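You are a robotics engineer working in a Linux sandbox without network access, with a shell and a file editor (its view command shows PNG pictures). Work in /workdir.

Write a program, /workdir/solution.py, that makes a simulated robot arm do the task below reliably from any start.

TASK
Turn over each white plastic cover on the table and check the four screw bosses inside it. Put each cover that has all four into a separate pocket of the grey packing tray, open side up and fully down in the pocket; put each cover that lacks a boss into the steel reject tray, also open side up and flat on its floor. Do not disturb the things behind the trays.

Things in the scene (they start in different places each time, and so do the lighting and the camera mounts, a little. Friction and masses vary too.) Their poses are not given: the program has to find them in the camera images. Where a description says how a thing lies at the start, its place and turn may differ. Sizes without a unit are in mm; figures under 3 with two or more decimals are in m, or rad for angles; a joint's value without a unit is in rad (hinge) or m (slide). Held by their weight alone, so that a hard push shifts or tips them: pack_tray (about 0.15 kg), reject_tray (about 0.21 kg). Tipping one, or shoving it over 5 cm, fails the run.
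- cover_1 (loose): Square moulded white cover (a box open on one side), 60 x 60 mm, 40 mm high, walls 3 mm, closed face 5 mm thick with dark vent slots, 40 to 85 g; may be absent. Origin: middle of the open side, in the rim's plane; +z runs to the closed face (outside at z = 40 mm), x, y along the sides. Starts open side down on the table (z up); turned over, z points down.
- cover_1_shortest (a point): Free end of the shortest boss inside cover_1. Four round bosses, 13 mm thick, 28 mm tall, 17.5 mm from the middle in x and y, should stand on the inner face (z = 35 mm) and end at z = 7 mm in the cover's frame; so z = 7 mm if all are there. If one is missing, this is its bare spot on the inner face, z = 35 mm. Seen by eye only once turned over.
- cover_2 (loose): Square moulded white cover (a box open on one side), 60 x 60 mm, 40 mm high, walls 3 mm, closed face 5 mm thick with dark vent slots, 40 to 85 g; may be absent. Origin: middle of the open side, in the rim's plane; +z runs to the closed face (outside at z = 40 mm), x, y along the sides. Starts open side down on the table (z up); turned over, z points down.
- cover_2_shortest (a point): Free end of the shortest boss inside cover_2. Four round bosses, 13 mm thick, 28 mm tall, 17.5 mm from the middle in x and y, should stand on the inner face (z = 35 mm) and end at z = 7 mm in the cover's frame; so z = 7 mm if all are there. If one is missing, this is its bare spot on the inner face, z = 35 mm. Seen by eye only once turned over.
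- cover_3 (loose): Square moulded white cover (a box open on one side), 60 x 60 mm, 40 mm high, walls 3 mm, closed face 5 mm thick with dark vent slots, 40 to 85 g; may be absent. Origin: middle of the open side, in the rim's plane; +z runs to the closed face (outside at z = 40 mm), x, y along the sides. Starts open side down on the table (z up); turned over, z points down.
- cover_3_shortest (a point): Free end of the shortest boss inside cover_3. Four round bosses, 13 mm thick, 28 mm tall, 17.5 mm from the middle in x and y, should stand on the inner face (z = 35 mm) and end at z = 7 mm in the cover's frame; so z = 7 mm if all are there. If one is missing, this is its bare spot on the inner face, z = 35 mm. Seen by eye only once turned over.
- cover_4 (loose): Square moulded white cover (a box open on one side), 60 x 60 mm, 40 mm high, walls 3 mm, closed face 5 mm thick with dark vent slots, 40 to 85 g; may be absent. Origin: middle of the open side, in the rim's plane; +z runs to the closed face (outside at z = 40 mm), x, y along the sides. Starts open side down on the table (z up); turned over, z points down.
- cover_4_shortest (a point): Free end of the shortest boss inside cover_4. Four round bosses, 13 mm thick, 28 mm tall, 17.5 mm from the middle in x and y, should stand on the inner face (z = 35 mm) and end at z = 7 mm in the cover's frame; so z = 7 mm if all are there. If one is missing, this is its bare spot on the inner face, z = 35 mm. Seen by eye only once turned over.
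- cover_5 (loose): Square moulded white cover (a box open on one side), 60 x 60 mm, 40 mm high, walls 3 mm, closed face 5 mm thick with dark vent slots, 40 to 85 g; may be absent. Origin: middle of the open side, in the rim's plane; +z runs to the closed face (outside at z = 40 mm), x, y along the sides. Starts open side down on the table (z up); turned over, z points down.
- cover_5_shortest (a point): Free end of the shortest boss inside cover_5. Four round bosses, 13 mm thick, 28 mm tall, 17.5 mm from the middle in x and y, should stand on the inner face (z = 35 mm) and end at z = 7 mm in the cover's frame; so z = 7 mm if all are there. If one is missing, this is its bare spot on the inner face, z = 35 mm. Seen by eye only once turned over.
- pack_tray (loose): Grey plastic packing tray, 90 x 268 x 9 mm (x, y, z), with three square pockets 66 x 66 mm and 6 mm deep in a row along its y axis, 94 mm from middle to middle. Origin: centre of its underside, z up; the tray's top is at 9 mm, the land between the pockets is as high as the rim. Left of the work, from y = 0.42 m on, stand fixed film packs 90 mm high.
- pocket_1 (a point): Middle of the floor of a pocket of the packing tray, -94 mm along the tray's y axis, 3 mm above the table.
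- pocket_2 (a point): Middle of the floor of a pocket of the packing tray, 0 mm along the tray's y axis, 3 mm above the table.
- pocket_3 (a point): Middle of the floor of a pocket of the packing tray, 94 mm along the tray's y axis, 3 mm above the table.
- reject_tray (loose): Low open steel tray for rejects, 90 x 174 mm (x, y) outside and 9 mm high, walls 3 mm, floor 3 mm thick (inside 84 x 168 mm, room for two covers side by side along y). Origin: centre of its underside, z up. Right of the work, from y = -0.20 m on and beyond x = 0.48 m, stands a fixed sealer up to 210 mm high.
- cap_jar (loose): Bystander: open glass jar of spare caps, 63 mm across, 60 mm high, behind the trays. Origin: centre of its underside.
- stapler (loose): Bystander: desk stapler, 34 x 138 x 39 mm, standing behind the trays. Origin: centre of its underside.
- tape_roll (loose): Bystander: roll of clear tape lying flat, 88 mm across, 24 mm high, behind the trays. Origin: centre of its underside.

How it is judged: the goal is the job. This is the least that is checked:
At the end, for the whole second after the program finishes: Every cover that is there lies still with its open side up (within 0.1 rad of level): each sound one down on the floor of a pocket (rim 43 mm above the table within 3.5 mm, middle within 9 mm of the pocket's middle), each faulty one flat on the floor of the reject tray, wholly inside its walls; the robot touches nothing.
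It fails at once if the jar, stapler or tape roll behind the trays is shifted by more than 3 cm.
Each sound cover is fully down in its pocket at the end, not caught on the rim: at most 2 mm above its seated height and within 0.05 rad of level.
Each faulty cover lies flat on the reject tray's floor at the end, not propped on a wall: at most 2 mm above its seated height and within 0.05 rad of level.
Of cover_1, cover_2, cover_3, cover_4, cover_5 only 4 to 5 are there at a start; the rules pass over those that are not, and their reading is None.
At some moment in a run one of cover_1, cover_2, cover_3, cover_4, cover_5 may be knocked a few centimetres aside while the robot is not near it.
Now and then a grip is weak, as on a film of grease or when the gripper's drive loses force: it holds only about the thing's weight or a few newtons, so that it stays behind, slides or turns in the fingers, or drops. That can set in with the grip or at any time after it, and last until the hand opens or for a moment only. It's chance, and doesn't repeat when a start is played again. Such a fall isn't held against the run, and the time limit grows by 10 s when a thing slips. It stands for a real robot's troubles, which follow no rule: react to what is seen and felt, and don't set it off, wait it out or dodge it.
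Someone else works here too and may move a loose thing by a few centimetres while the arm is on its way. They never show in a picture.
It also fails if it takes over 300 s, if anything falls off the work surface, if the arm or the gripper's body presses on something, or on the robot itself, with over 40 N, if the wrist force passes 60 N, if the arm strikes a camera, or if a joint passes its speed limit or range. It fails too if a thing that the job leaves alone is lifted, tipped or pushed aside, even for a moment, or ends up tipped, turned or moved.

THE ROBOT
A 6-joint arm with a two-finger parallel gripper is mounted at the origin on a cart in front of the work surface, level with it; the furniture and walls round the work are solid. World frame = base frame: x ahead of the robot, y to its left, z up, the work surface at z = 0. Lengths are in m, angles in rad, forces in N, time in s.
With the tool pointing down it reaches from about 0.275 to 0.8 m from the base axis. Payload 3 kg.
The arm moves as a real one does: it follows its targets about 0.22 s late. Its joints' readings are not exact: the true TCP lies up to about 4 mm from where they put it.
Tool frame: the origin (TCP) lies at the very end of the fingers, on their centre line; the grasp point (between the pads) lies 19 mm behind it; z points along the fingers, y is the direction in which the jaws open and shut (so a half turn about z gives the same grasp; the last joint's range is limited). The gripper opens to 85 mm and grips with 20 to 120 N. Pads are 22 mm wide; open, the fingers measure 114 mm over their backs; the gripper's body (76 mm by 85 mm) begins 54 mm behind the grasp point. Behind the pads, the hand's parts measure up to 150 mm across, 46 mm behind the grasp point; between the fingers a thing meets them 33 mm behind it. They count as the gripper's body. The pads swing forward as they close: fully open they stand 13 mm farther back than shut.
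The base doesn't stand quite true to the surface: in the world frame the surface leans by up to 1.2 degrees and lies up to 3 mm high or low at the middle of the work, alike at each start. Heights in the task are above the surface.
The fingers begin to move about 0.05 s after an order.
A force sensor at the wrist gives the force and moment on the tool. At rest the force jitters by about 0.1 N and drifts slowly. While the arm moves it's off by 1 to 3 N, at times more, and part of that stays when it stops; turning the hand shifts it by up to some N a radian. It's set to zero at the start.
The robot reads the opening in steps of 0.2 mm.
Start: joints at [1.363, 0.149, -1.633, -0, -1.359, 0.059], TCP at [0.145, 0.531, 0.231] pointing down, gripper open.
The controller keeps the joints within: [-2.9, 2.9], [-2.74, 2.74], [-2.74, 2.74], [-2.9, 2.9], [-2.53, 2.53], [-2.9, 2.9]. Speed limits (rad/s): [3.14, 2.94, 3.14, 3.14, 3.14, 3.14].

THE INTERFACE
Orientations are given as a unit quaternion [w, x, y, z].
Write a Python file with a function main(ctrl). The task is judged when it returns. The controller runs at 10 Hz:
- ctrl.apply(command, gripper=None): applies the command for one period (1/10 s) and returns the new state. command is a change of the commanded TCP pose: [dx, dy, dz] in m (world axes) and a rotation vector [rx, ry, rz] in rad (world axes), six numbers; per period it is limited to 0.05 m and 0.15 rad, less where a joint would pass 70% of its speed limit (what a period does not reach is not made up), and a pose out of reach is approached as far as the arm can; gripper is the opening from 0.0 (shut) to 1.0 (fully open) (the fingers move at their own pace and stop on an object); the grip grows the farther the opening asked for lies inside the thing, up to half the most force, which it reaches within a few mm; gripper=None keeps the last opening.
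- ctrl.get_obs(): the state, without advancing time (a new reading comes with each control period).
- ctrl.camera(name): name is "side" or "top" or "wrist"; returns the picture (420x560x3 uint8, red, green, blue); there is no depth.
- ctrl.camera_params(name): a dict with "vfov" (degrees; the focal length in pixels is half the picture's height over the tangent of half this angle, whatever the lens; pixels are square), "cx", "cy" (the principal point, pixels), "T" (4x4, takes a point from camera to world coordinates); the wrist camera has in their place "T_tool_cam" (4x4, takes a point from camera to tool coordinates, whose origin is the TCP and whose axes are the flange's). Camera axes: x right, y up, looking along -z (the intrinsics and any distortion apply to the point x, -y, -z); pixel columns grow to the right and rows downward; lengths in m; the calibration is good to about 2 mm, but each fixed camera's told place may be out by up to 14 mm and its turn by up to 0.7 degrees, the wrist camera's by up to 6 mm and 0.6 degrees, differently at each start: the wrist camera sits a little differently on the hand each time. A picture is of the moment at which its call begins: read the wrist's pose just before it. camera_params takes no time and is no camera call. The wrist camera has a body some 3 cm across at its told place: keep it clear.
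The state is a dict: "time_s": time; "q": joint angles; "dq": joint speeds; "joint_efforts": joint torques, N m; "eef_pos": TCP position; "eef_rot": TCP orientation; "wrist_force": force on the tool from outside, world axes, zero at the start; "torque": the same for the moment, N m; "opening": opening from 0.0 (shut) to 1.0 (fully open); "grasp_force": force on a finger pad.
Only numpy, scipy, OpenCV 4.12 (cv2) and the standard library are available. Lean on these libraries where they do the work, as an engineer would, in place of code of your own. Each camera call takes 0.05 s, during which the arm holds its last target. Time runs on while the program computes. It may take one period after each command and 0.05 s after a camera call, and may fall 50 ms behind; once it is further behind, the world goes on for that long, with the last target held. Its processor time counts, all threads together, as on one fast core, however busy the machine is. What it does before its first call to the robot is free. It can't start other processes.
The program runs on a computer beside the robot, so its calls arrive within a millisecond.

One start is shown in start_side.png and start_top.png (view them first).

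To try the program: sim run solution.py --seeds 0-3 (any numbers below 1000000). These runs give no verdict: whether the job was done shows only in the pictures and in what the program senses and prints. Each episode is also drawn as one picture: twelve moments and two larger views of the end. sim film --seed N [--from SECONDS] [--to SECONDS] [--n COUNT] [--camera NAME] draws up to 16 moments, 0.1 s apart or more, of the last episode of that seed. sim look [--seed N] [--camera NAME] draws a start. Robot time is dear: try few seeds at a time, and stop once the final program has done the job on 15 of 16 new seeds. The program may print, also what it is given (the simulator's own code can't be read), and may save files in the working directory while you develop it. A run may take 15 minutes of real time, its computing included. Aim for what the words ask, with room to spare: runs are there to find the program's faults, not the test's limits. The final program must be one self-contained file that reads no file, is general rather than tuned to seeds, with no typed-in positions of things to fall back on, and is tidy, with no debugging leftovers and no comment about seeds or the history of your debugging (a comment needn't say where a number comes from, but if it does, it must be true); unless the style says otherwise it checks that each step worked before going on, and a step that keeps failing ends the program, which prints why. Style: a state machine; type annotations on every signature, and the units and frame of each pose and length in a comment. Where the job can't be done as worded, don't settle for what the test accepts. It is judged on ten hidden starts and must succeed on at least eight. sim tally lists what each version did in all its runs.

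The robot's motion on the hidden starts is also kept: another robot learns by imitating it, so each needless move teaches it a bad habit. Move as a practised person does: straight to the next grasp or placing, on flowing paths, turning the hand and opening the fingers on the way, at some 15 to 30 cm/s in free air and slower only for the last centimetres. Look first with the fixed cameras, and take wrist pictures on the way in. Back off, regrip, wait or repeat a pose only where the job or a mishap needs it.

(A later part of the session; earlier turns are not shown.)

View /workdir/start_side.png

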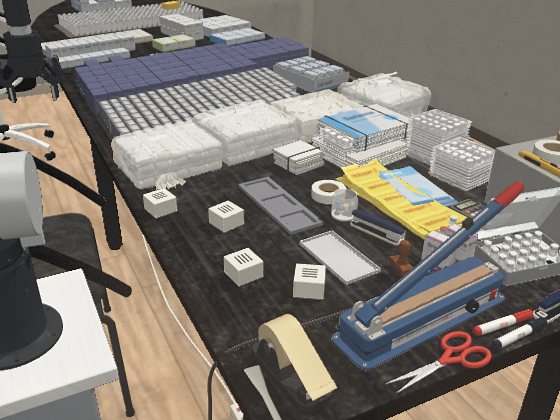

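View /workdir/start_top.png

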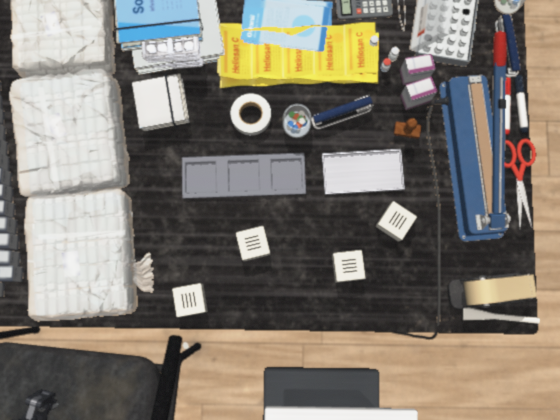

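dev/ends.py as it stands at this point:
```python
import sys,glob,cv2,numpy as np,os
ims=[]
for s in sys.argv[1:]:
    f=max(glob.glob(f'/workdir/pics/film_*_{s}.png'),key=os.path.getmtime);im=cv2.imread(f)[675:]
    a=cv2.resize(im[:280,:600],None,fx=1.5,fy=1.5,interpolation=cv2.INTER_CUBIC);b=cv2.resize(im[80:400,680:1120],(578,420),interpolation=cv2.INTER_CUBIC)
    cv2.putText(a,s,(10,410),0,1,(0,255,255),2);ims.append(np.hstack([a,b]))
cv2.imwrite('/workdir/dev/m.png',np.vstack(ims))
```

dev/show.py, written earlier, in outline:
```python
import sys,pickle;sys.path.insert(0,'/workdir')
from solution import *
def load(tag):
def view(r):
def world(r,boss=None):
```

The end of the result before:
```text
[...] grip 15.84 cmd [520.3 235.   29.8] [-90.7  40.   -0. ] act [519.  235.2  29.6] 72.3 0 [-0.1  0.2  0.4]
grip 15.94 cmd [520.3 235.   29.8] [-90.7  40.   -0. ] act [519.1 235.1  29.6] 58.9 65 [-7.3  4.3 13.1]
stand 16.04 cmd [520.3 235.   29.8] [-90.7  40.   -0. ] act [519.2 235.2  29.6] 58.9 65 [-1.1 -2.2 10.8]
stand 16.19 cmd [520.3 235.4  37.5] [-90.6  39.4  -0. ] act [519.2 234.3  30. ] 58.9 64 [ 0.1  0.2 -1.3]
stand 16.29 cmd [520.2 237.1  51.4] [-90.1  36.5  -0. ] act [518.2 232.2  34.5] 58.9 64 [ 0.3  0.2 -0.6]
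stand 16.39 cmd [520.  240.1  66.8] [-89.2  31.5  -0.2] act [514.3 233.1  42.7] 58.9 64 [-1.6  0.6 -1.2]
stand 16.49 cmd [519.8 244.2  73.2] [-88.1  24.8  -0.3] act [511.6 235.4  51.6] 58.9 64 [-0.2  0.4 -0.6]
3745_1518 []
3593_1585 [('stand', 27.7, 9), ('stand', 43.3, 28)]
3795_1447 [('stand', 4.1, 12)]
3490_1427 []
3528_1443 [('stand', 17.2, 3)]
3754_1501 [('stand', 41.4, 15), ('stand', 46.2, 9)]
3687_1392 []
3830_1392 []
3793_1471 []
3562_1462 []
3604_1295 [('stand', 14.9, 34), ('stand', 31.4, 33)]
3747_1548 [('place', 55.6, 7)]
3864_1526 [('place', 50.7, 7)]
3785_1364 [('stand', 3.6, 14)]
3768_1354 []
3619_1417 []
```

```bash
cd /workdir && sim run solution.py --seeds 304-307 2>&1 | cut -c1-220; python3 dev/ends.py 304 305 306 307
```

View /workdir/dev/m.png

```text
seed 304: ran (54.4 s, 0.15 s of it while the program computed)
  peaks (forces smoothed over 0.04 s; joint_speed as a share of its limit): {'wrist_N': 15.01, 'joint_speed': 0.47}
  printed:
    12.2 s: placed a sound cover
    23.8 s: placed a sound cover
    35.6 s: placed a faulty cover
    50.3 s: placed a sound cover
    Done at 53.0 s: 3 packed, 1 rejected.
seed 305: ran (54.88 s, 0.13 s of it while the program computed)
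  peaks (forces smoothed over 0.04 s; joint_speed as a share of its limit): {'wrist_N': 11.98, 'joint_speed': 0.48}; upsets: ['pack_tray was moved 32 mm at 2.0 s', 'cover_3 knocked at 19.4 s']
  printed:
    6.1 s: the cover did not come down as expected
    12.7 s: placed a faulty cover
    23.9 s: placed a sound cover
    36.0 s: placed a sound cover
    51.2 s: placed a faulty cover
    Done at 53.5 s: 2 packed, 2 rejected.
seed 306: ran (54.94 s, 0.14 s of it while the program computed)
  peaks (forces smoothed over 0.04 s; joint_speed as a share of its limit): {'wrist_N': 14.89, 'joint_speed': 0.48}; upsets: ['pack_tray was moved 31 mm at 1.8 s']
  printed:
    13.1 s: placed a faulty cover
    24.6 s: placed a sound cover
    36.3 s: placed a sound cover
    51.1 s: placed a faulty cover
    Done at 53.5 s: 2 packed, 2 rejected.
seed 307: ran (66.4 s, 0.15 s of it while the program computed)
  peaks (forces smoothed over 0.04 s; joint_speed as a share of its limit): {'wrist_N': 19.4, 'joint_speed': 0.47}
  printed:
    12.2 s: placed a sound cover
    24.1 s: placed a faulty cover
    36.0 s: placed a faulty cover
    47.8 s: placed a sound cover
    62.5 s: placed a sound cover
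    Done at 65.0 s: 3 packed, 2 rejected.
seed 304 drawn, picture: /workdir/pics/film_49_304.png
seed 305 drawn, picture: /workdir/pics/film_49_305.png
seed 306 drawn, picture: /workdir/pics/film_49_306.png
seed 307 drawn, picture: /workdir/pics/film_49_307.png
4 run
```

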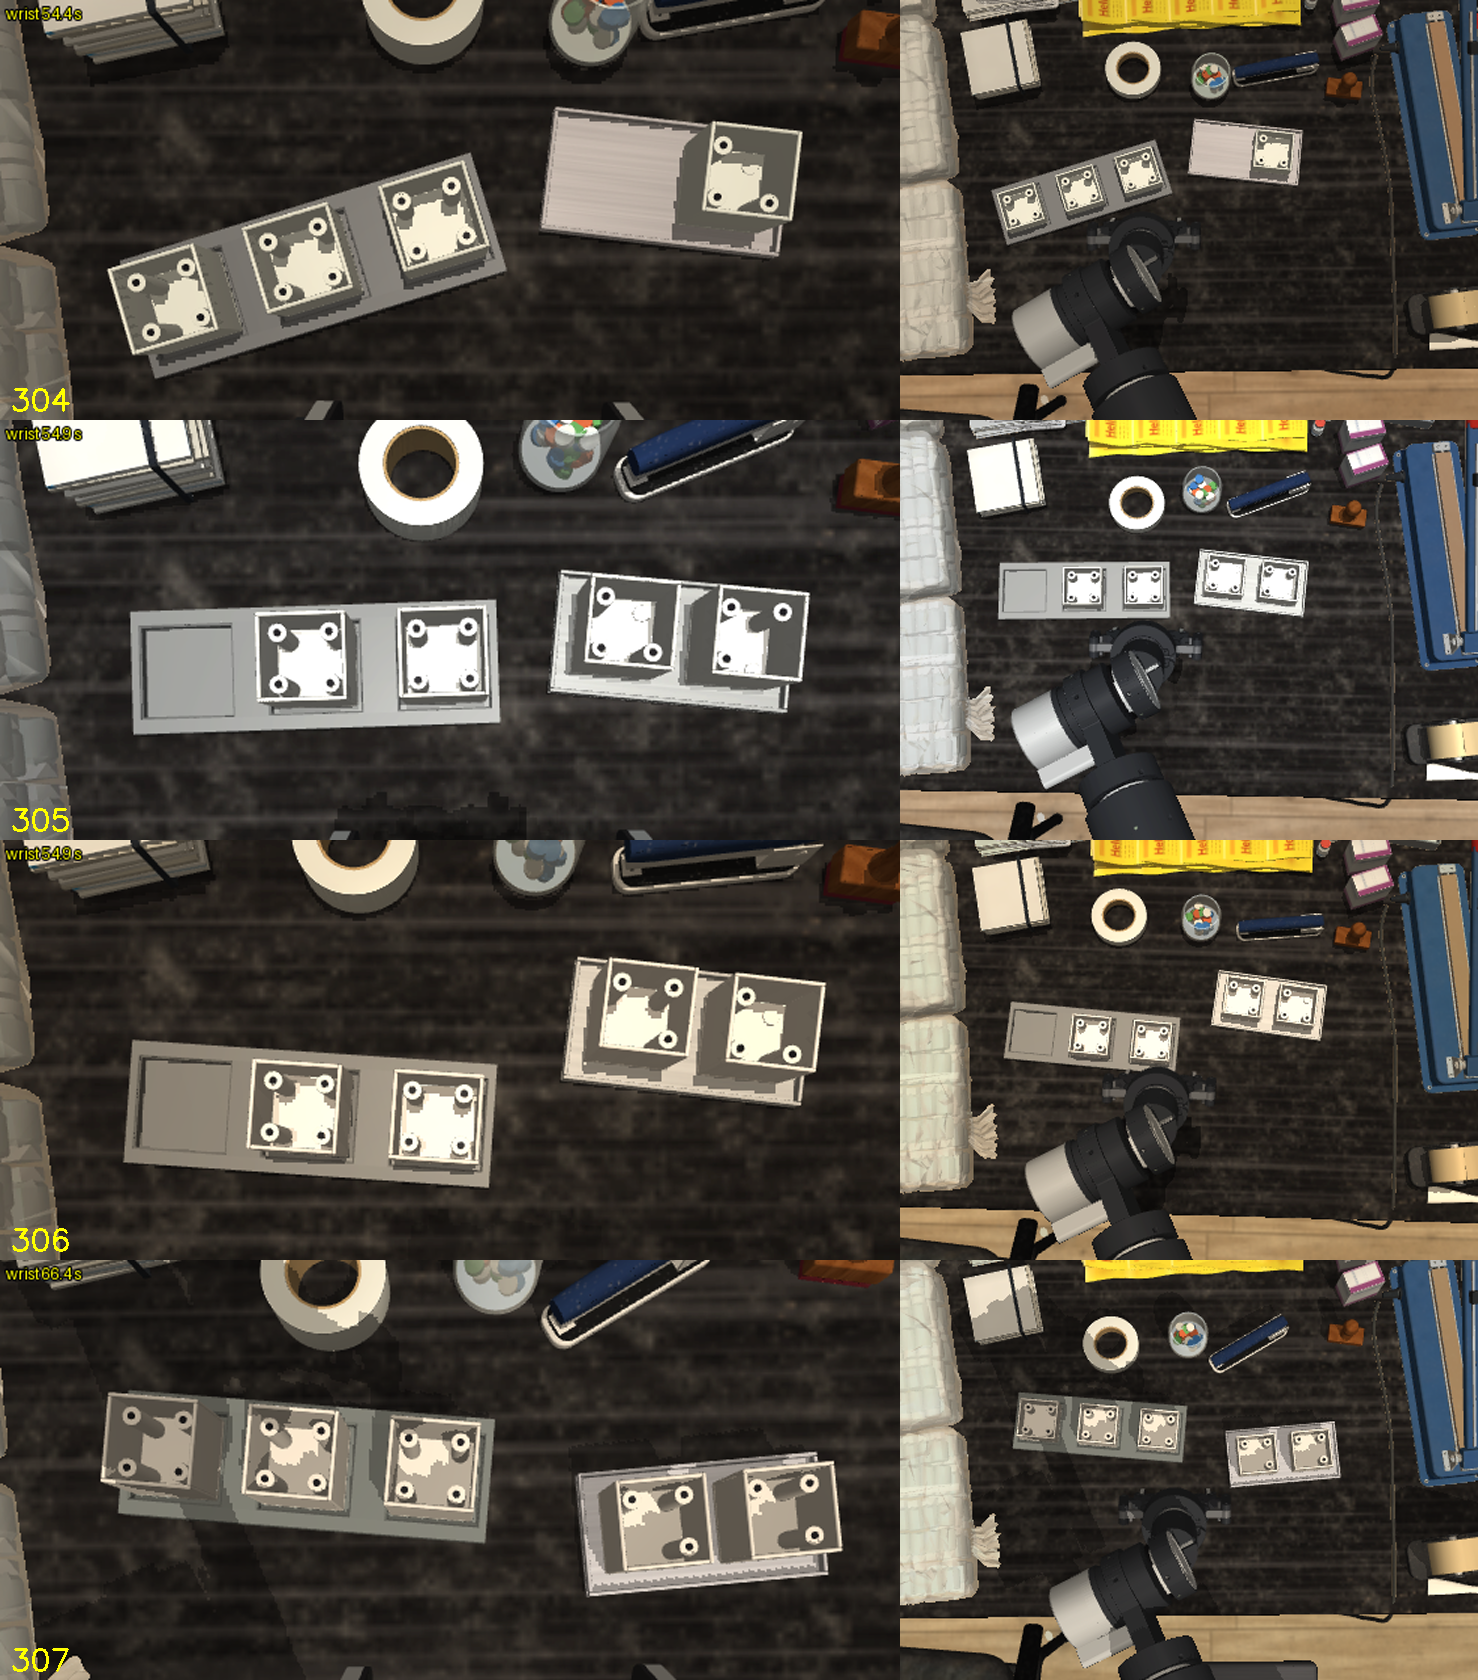

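```bash
cd /workdir && sim film --seed 305 --from 3 --to 9 --n 12 --camera wrist; cp $(ls -t pics/part_*_305.png | head -1) dev/p.png; sim run solution.py --seeds 308-311 2>&1 | cut -c1-220; python3 dev/ends.py 308 309 310 311
```

View /workdir/dev/p.png

View /workdir/dev/m.png

```text
picture: /workdir/pics/part_3_305.png
seed 308: ran (54.98 s, 0.13 s of it while the program computed)
  peaks (forces smoothed over 0.04 s; joint_speed as a share of its limit): {'wrist_N': 20.32, 'joint_speed': 0.47}; upsets: ['cover_1 was moved 21 mm at 5.1 s', 'cover_2 knocked at 52.3 s']
  printed:
    12.2 s: placed a sound cover
    23.7 s: placed a sound cover
    36.1 s: placed a faulty cover
    51.0 s: placed a sound cover
    Done at 53.6 s: 3 packed, 1 rejected.
seed 309: ran (53.38 s, 0.13 s of it while the program computed)
  peaks (forces smoothed over 0.04 s; joint_speed as a share of its limit): {'wrist_N': 17.34, 'joint_speed': 0.47}; upsets: ['cover_1 knocked at 41.2 s']
  printed:
    12.3 s: placed a faulty cover
    23.5 s: placed a sound cover
    35.1 s: placed a sound cover
    49.7 s: placed a faulty cover
    Done at 52.0 s: 2 packed, 2 rejected.
seed 310: ran (72.96 s, 0.26 s of it while the program computed)
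  peaks (forces smoothed over 0.04 s; joint_speed as a share of its limit): {'wrist_N': 21.34, 'joint_speed': 0.48}
  printed:
    12.0 s: placed a sound cover
    23.6 s: placed a sound cover
    37.7 s: placed a sound cover
    42.6 s: the cover turned in the fingers, or its place is not free
    53.9 s: placed a faulty cover
    69.0 s: placed a faulty cover
    Done at 71.6 s: 3 packed, 2 rejected.
seed 311: ran (63.41 s, 0.06 s of it while the program computed)
  peaks (forces smoothed over 0.04 s; joint_speed as a share of its limit): {'wrist_N': 21.4, 'joint_speed': 0.47}; upsets: ['cover_2 knocked at 37.4 s']
  printed:
    4.0 s: the cover slipped out of the fingers
    16.2 s: placed a sound cover
    20.1 s: the cover slipped out of the fingers
    32.2 s: placed a faulty cover
    45.3 s: placed a sound cover
    59.7 s: placed a faulty cover
    Done at 62.0 s: 2 packed, 2 rejected.
seed 308 drawn, picture: /workdir/pics/film_53_308.png
seed 309 drawn, picture: /workdir/pics/film_53_309.png
seed 310 drawn, picture: /workdir/pics/film_53_310.png
seed 311 drawn, picture: /workdir/pics/film_53_311.png
4 run
```

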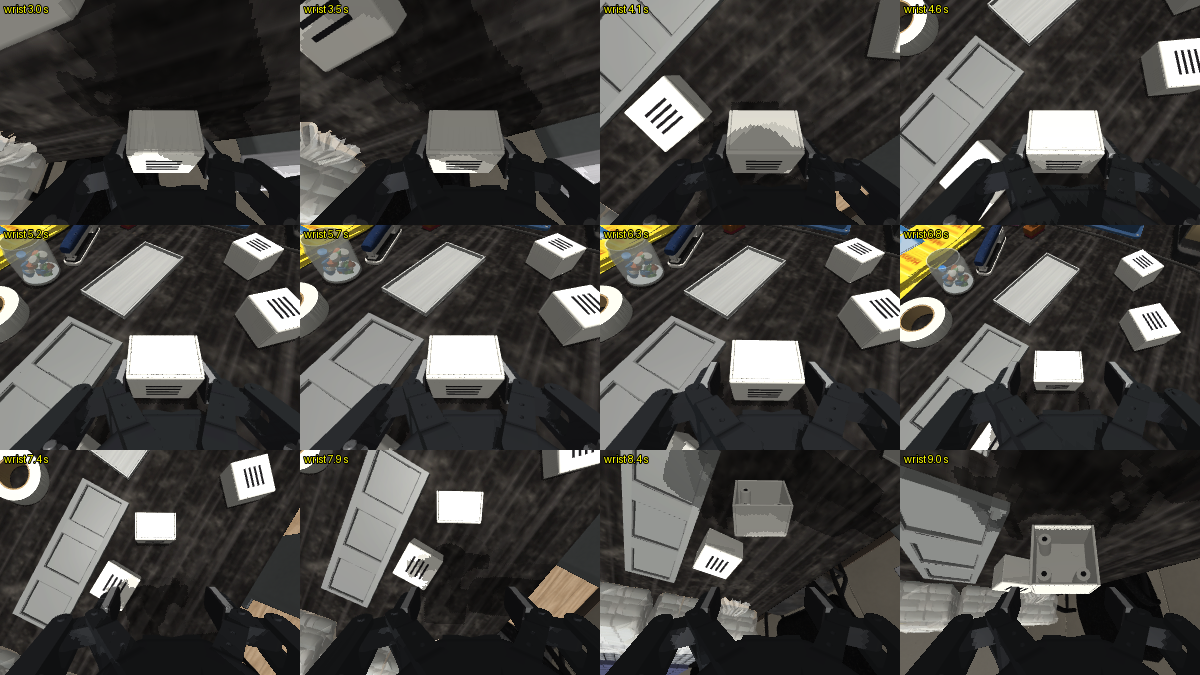

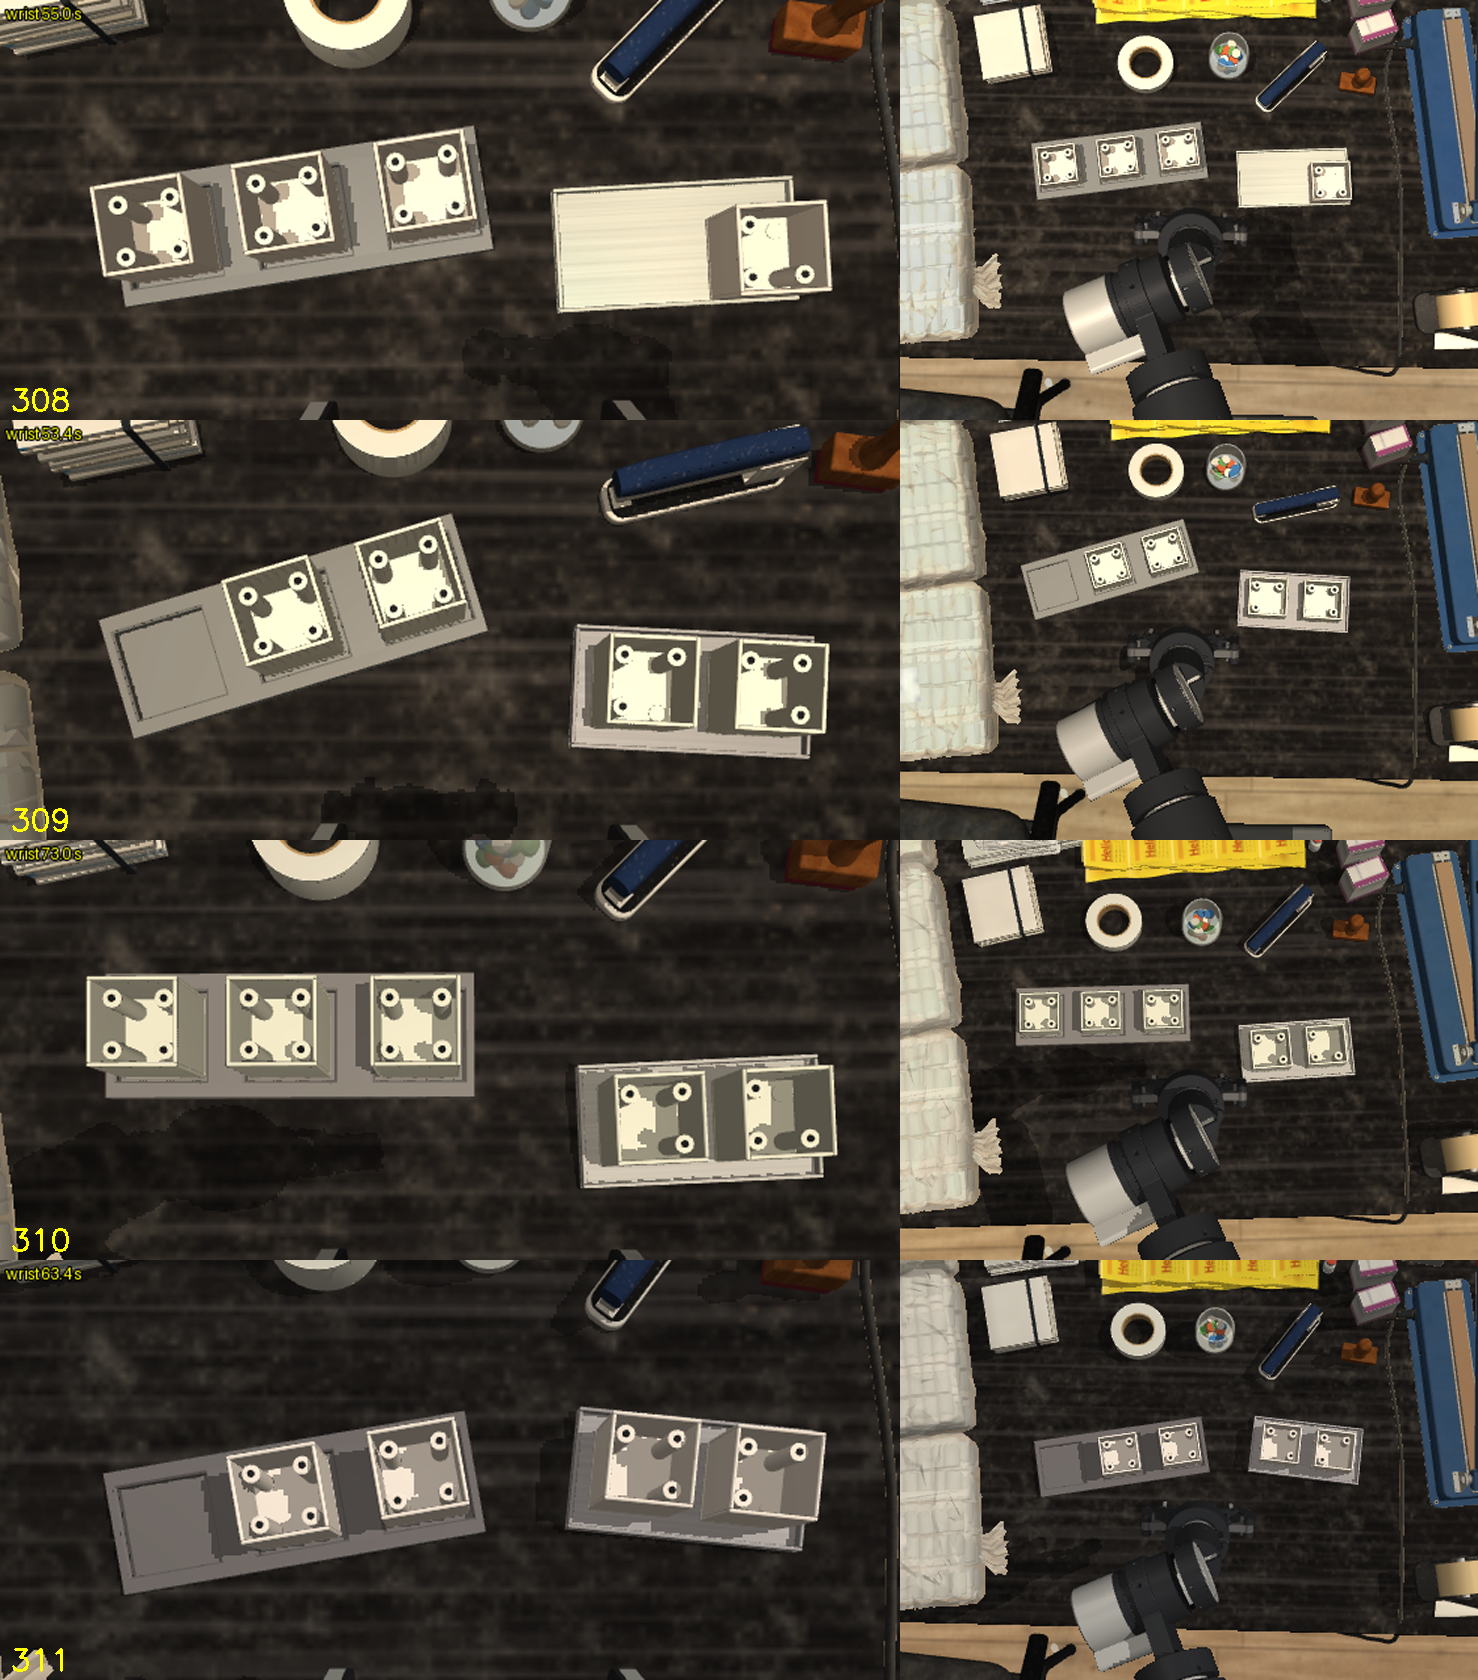

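```bash
cd /workdir && python3 -c "
import cv2,numpy as np
im=cv2.imread('pics/film_53_308.png')
a=cv2.resize(im[675+100:675+230,430:580],None,fx=5,fy=5,interpolation=cv2.INTER_CUBIC);b=cv2.resize(im[675+180:675+252,955:1038],(750,650),interpolation=cv2.INTER_CUBIC)
cv2.imwrite('dev/p.png',np.hstack([a,b]))"; sim run solution.py --seeds 312-315 2>&1 | cut -c1-220; python3 dev/ends.py 312 313 314 315
```

View /workdir/dev/p.png

View /workdir/dev/m.png

```text
seed 312: ran (65.09 s, 0.14 s of it while the program computed)
  peaks (forces smoothed over 0.04 s; joint_speed as a share of its limit): {'wrist_N': 18.76, 'joint_speed': 0.47}; upsets: ['cover_1 was moved 31 mm at 2.3 s', 'cover_2 knocked at 22.1 s']
  printed:
    15.4 s: placed a sound cover
    28.6 s: placed a sound cover
    43.2 s: placed a sound cover
    57.4 s: placed a faulty cover
    57.6 s: there is no room to grip any cover
    60.5 s: there is no room to grip any cover
    61.1 s: there is no room to grip any cover
    61.8 s: there is no room to grip any cover
    62.4 s: there is no room to grip any cover
    63.1 s: there is no room to grip any cover
    63.7 s: there is no room to grip any cover
    Stopped at 63.7 s: 7 setbacks in a row, the last: there is no room to grip any cover.
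seed 313: ran (73.54 s, 0.19 s of it while the program computed)
  peaks (forces smoothed over 0.04 s; joint_speed as a share of its limit): {'wrist_N': 13.41, 'joint_speed': 0.47}; upsets: ['cover_1 was moved 16 mm at 12.2 s', 'cover_5 knocked at 66.1 s']
  printed:
    14.4 s: placed a faulty cover
    29.0 s: placed a sound cover
    42.5 s: placed a sound cover
    54.1 s: placed a faulty cover
    69.4 s: placed a sound cover
    Done at 72.1 s: 3 packed, 2 rejected.
seed 314: ran (61.48 s, 0.13 s of it while the program computed)
  peaks (forces smoothed over 0.04 s; joint_speed as a share of its limit): {'wrist_N': 11.07, 'joint_speed': 0.48}; upsets: ['cover_1 was moved 18 mm at 2.1 s', 'cover_3 knocked at 38.8 s']
  printed:
    15.2 s: placed a sound cover
    28.3 s: placed a sound cover
    40.0 s: placed a faulty cover
    50.6 s: something moved while the hand was on its way
    57.3 s: placed a sound cover
    Done at 60.1 s: 3 packed, 1 rejected.
seed 315: ran (72.6 s, 0.15 s of it while the program computed)
  peaks (forces smoothed over 0.04 s; joint_speed as a share of its limit): {'wrist_N': 15.61, 'joint_speed': 0.47}; upsets: ['cover_3 knocked at 62.0 s']
  printed:
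    14.8 s: placed a faulty cover
    26.9 s: placed a sound cover
    38.5 s: placed a faulty cover
    51.9 s: placed a sound cover
    68.3 s: placed a sound cover
    Done at 71.2 s: 3 packed, 2 rejected.
seed 312 drawn, picture: /workdir/pics/film_57_312.png
seed 313 drawn, picture: /workdir/pics/film_57_313.png
seed 314 drawn, picture: /workdir/pics/film_57_314.png
seed 315 drawn, picture: /workdir/pics/film_57_315.png
4 run
```

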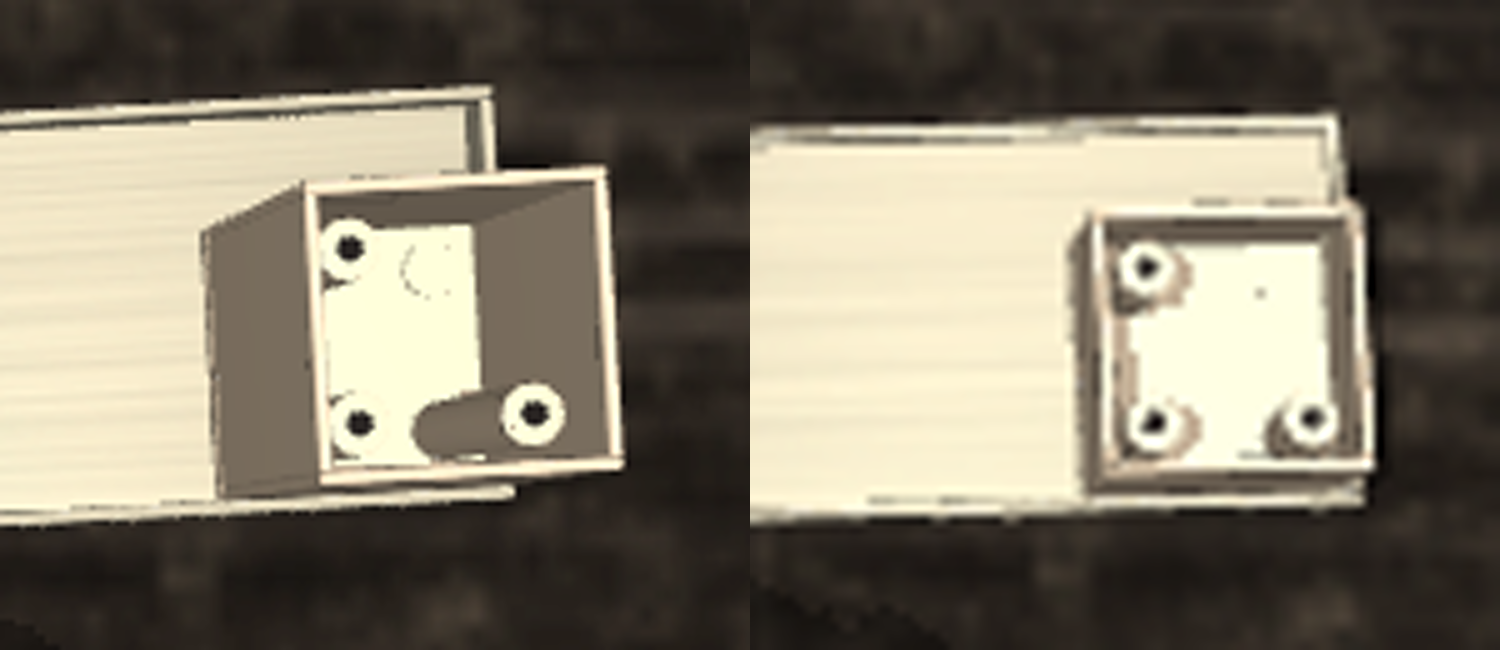

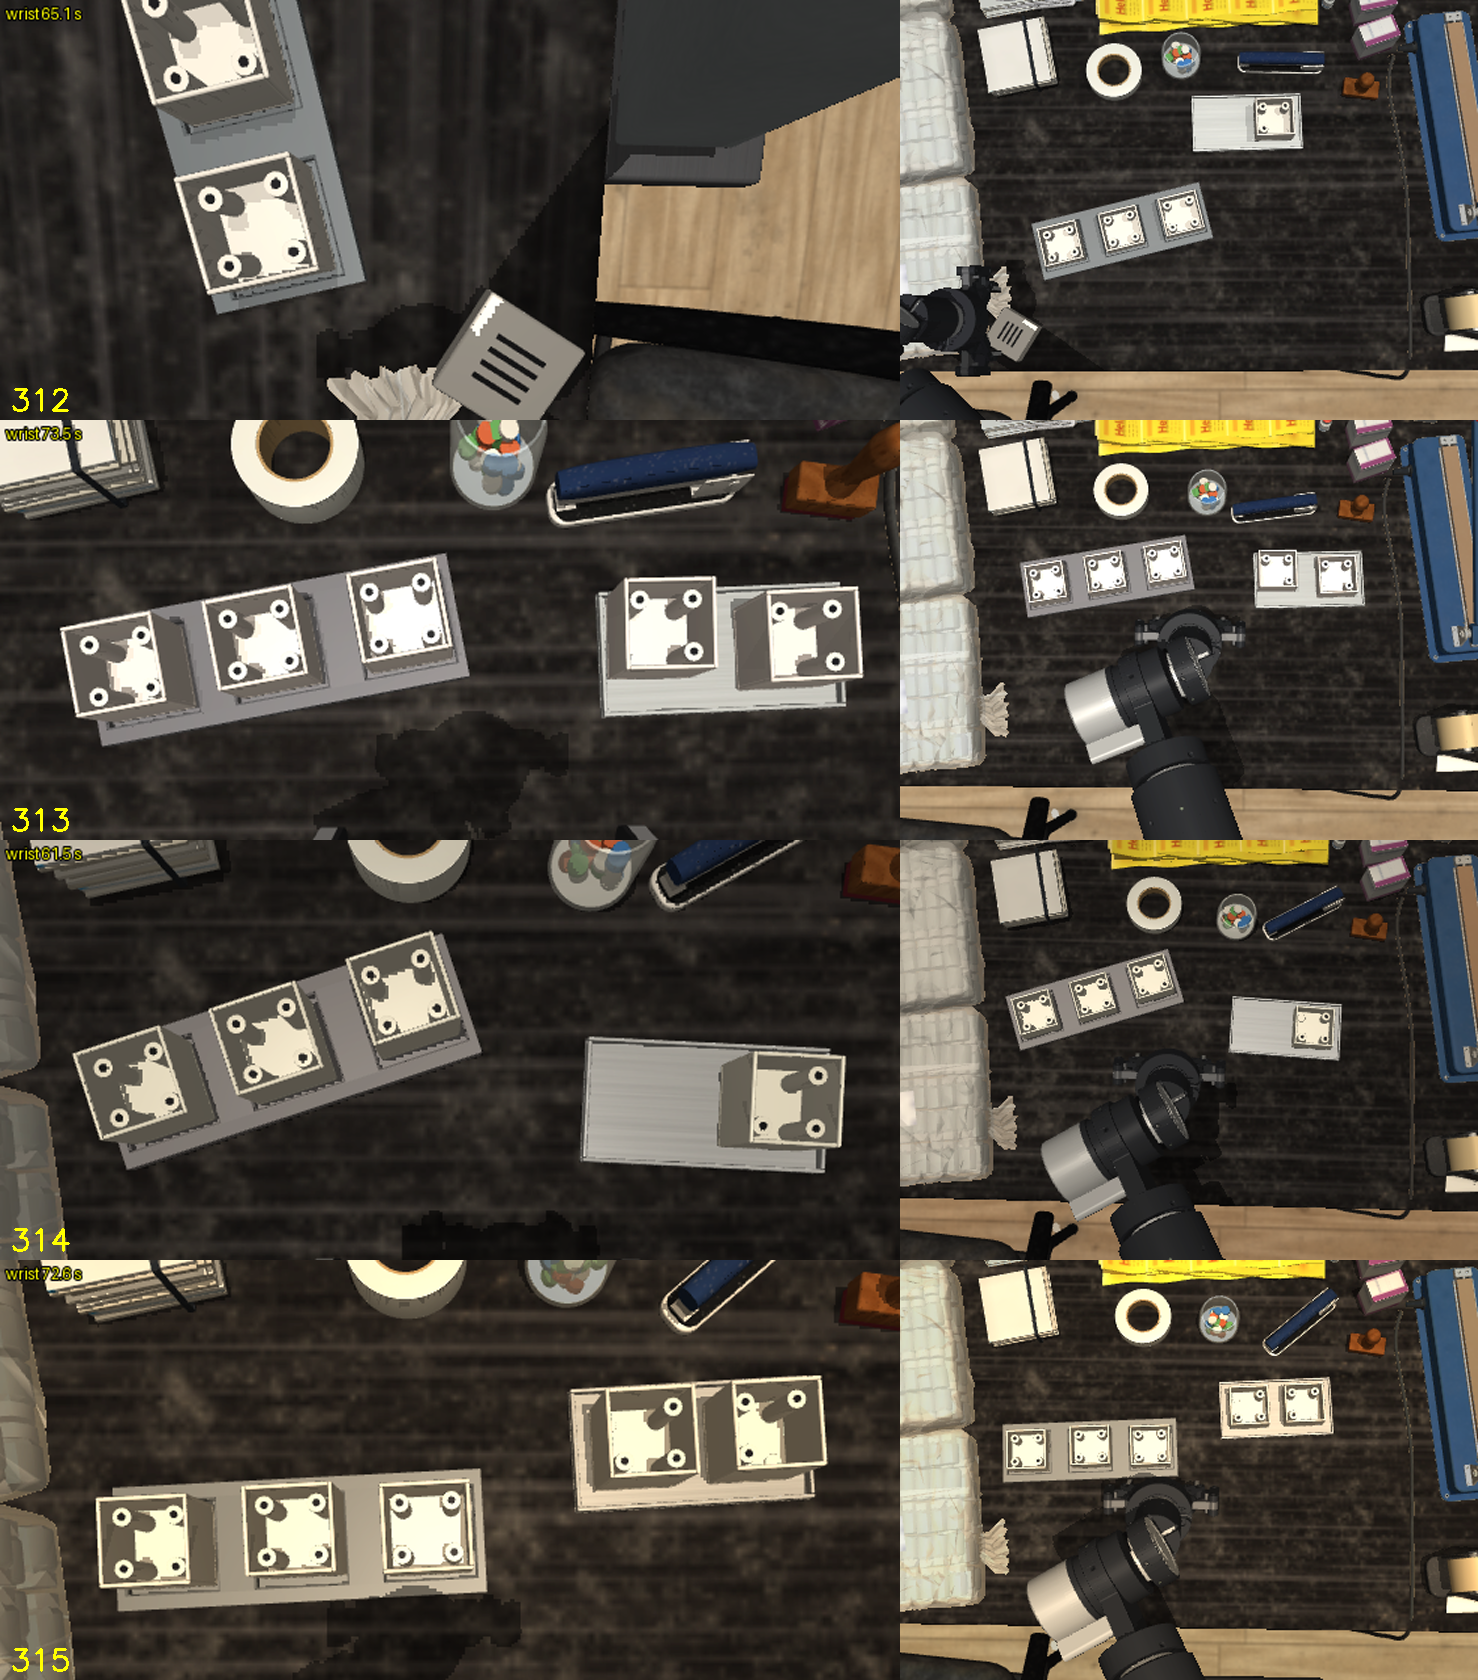

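```bash
cd /workdir && export OPENBLAS_NUM_THREADS=1 && sim film --seed 312 --from 0 --to 30 --n 8 --camera top; cp $(ls -t pics/part_*_312.png | head -1) dev/p.png; cd dev; python3 - <<'E'
from show import *
import glob,os
P=[]
for f in glob.glob('r/*.pkl'):
    try: REC,_=pickle.load(open(f,'rb'));r=REC[min(14,len(REC)-1)];P+=[t[0][:2,3] for t in r['things'][2:] if not t[4]]
    except Exception as e: pass
P=np.array(P);print(len(P),P.min(0),P.max(0),np.sort(P[:,1])[-10:],np.sort(P[:,1])[:6],np.sort(P[:,0])[:6])
W=World(np.eye(4),np.eye(4));c=W.add(Thing,np.eye(4),FLAT);W.covers.append(c)
H=HeightMap(W,c,MARGINS[2])
for y in (-.18,-.16,-.14,-.12,.32,.34,.35,.36,.37,.38,.39):
    row=[]
    for x in (.32,.35,.38,.42,.46,.5):
        bad=0
        for a in range(0,90,5):
            c.pose=resting_pose(Lying.CLOSED_UP,x,y,np.radians(a));bad+=not H.admits(np.array([h for h,_ in grasp_options(c)])).any()
        row.append(round(bad/18,2))
    print(y,row)
E
sim tally | tail -8
```

View /workdir/dev/p.png

```text
picture: /workdir/pics/part_4_312.png
79 [ 0.348 -0.138] [0.56  0.372] [0.245 0.281 0.281 0.287 0.297 0.298 0.347 0.353 0.365 0.372] [-0.138 -0.131 -0.13  -0.125 -0.124 -0.12 ] [0.348 0.374 0.385 0.388 0.388 0.392]
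-0.18 [0.61, 0.5, 0.44, 0.33, 0.5, 0.44]
-0.16 [0.22, 0.17, 0.11, 0.17, 0.11, 0.11]
-0.14 [0.0, 0.0, 0.0, 0.0, 0.0, 0.0]
-0.12 [0.0, 0.0, 0.0, 0.0, 0.0, 0.0]
0.32 [0.0, 0.0, 0.0, 0.0, 0.0, 0.0]
0.34 [0.0, 0.0, 0.0, 0.0, 0.0, 0.0]
0.35 [0.0, 0.0, 0.0, 0.0, 0.0, 0.0]
0.36 [0.06, 0.06, 0.0, 0.0, 0.0, 0.0]
0.37 [0.11, 0.11, 0.06, 0.06, 0.0, 0.0]
0.38 [0.33, 0.33, 0.28, 0.28, 0.22, 0.22]
0.39 [0.56, 0.5, 0.5, 0.44, 0.44, 0.39]
version 10, test.py: 1 runs, on seeds 11; peak wrist force 21 N, highest fall 46 mm, largest shift of a thing to be left alone 0 mm
version 11, test.py: 5 runs, on seeds 20-23,100; peak wrist force 18 N, highest fall 1 mm, largest shift of a thing to be left alone 0 mm
version 12, solution.py: 4 runs, on seeds 100-103; peak wrist force 22 N, highest fall 0 mm, largest shift of a thing to be left alone 0 mm
version 13, test.py: 3 runs, on seeds 11,100,202; peak wrist force 21 N, highest fall 1 mm, largest shift of a thing to be left alone 0 mm
version 14, solution.py: 4 runs, on seeds 200-203; peak wrist force 23 N, highest fall 0 mm, largest shift of a thing to be left alone 0 mm
version 15, test.py: 3 runs, on seeds 24-25,202; peak wrist force 19 N, highest fall 1 mm, largest shift of a thing to be left alone 0 mm
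version 16, solution.py: 16 runs, on seeds 300-315; peak wrist force 21 N, highest fall 1 mm, largest shift of a thing to be left alone 0 mm
The program as it stands hasn't run.
```

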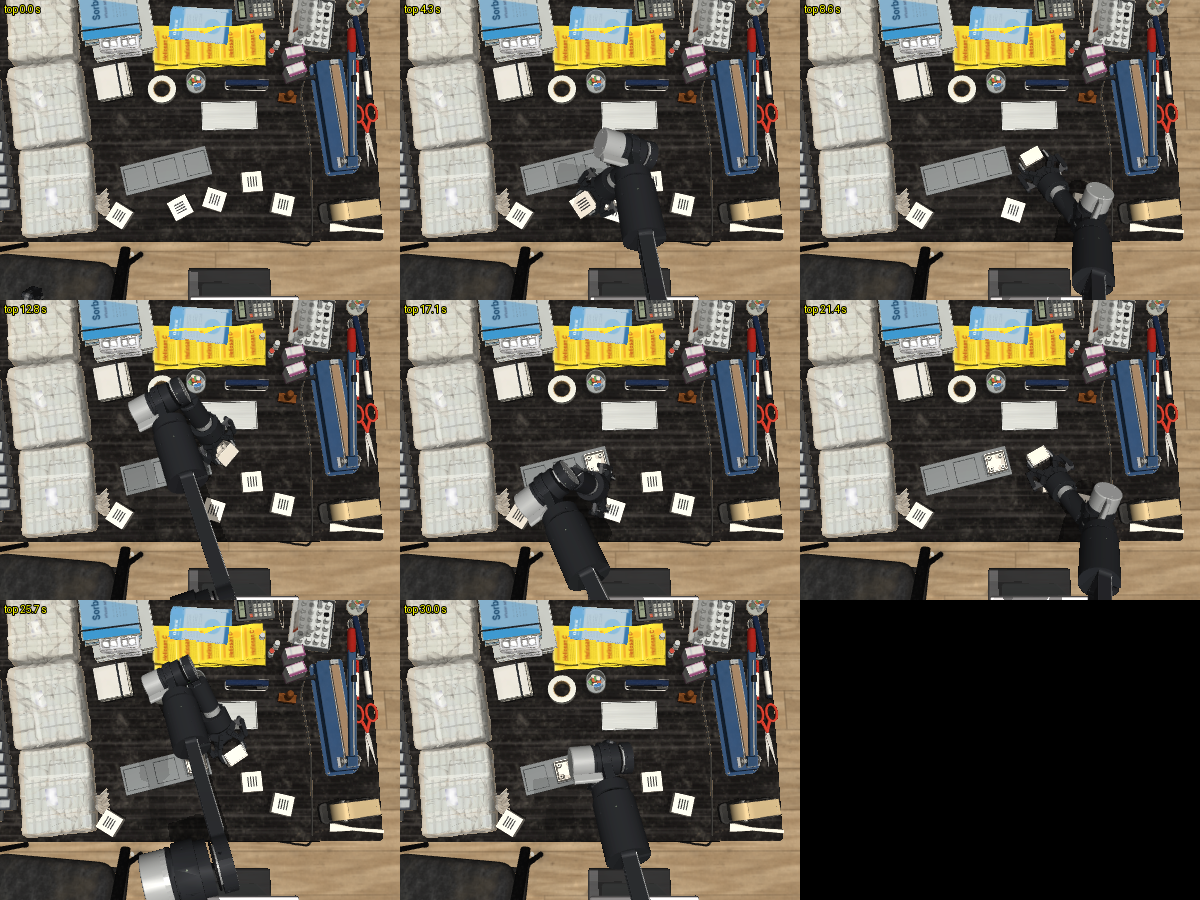

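```bash
cd /workdir && md5sum solution.py && sim tally | tail -2; grep -n -i "seed\|debug\|open(\|pickle\|TODO" solution.py; wc -l solution.py; grep -n "^import\|^from" solution.py
```

```text
d5b1b42a3eb0c7b07159c557326064df  solution.py
version 15, test.py: 3 runs, on seeds 24-25,202; peak wrist force 19 N, highest fall 1 mm, largest shift of a thing to be left alone 0 mm
version 16, solution.py as it stands: 16 runs, on seeds 300-315; peak wrist force 21 N, highest fall 1 mm, largest shift of a thing to be left alone 0 mm
1605 solution.py
17:from __future__ import annotations
19:import itertools
20:from dataclasses import dataclass, field
21:from enum import Enum, auto
22:from typing import Any, Callable
24:import cv2
25:import numpy as np
26:from scipy.interpolate import BSpline
27:from scipy.linalg import block_diag
28:from scipy.signal import find_peaks
29:from scipy.spatial.transform import Rotation
```

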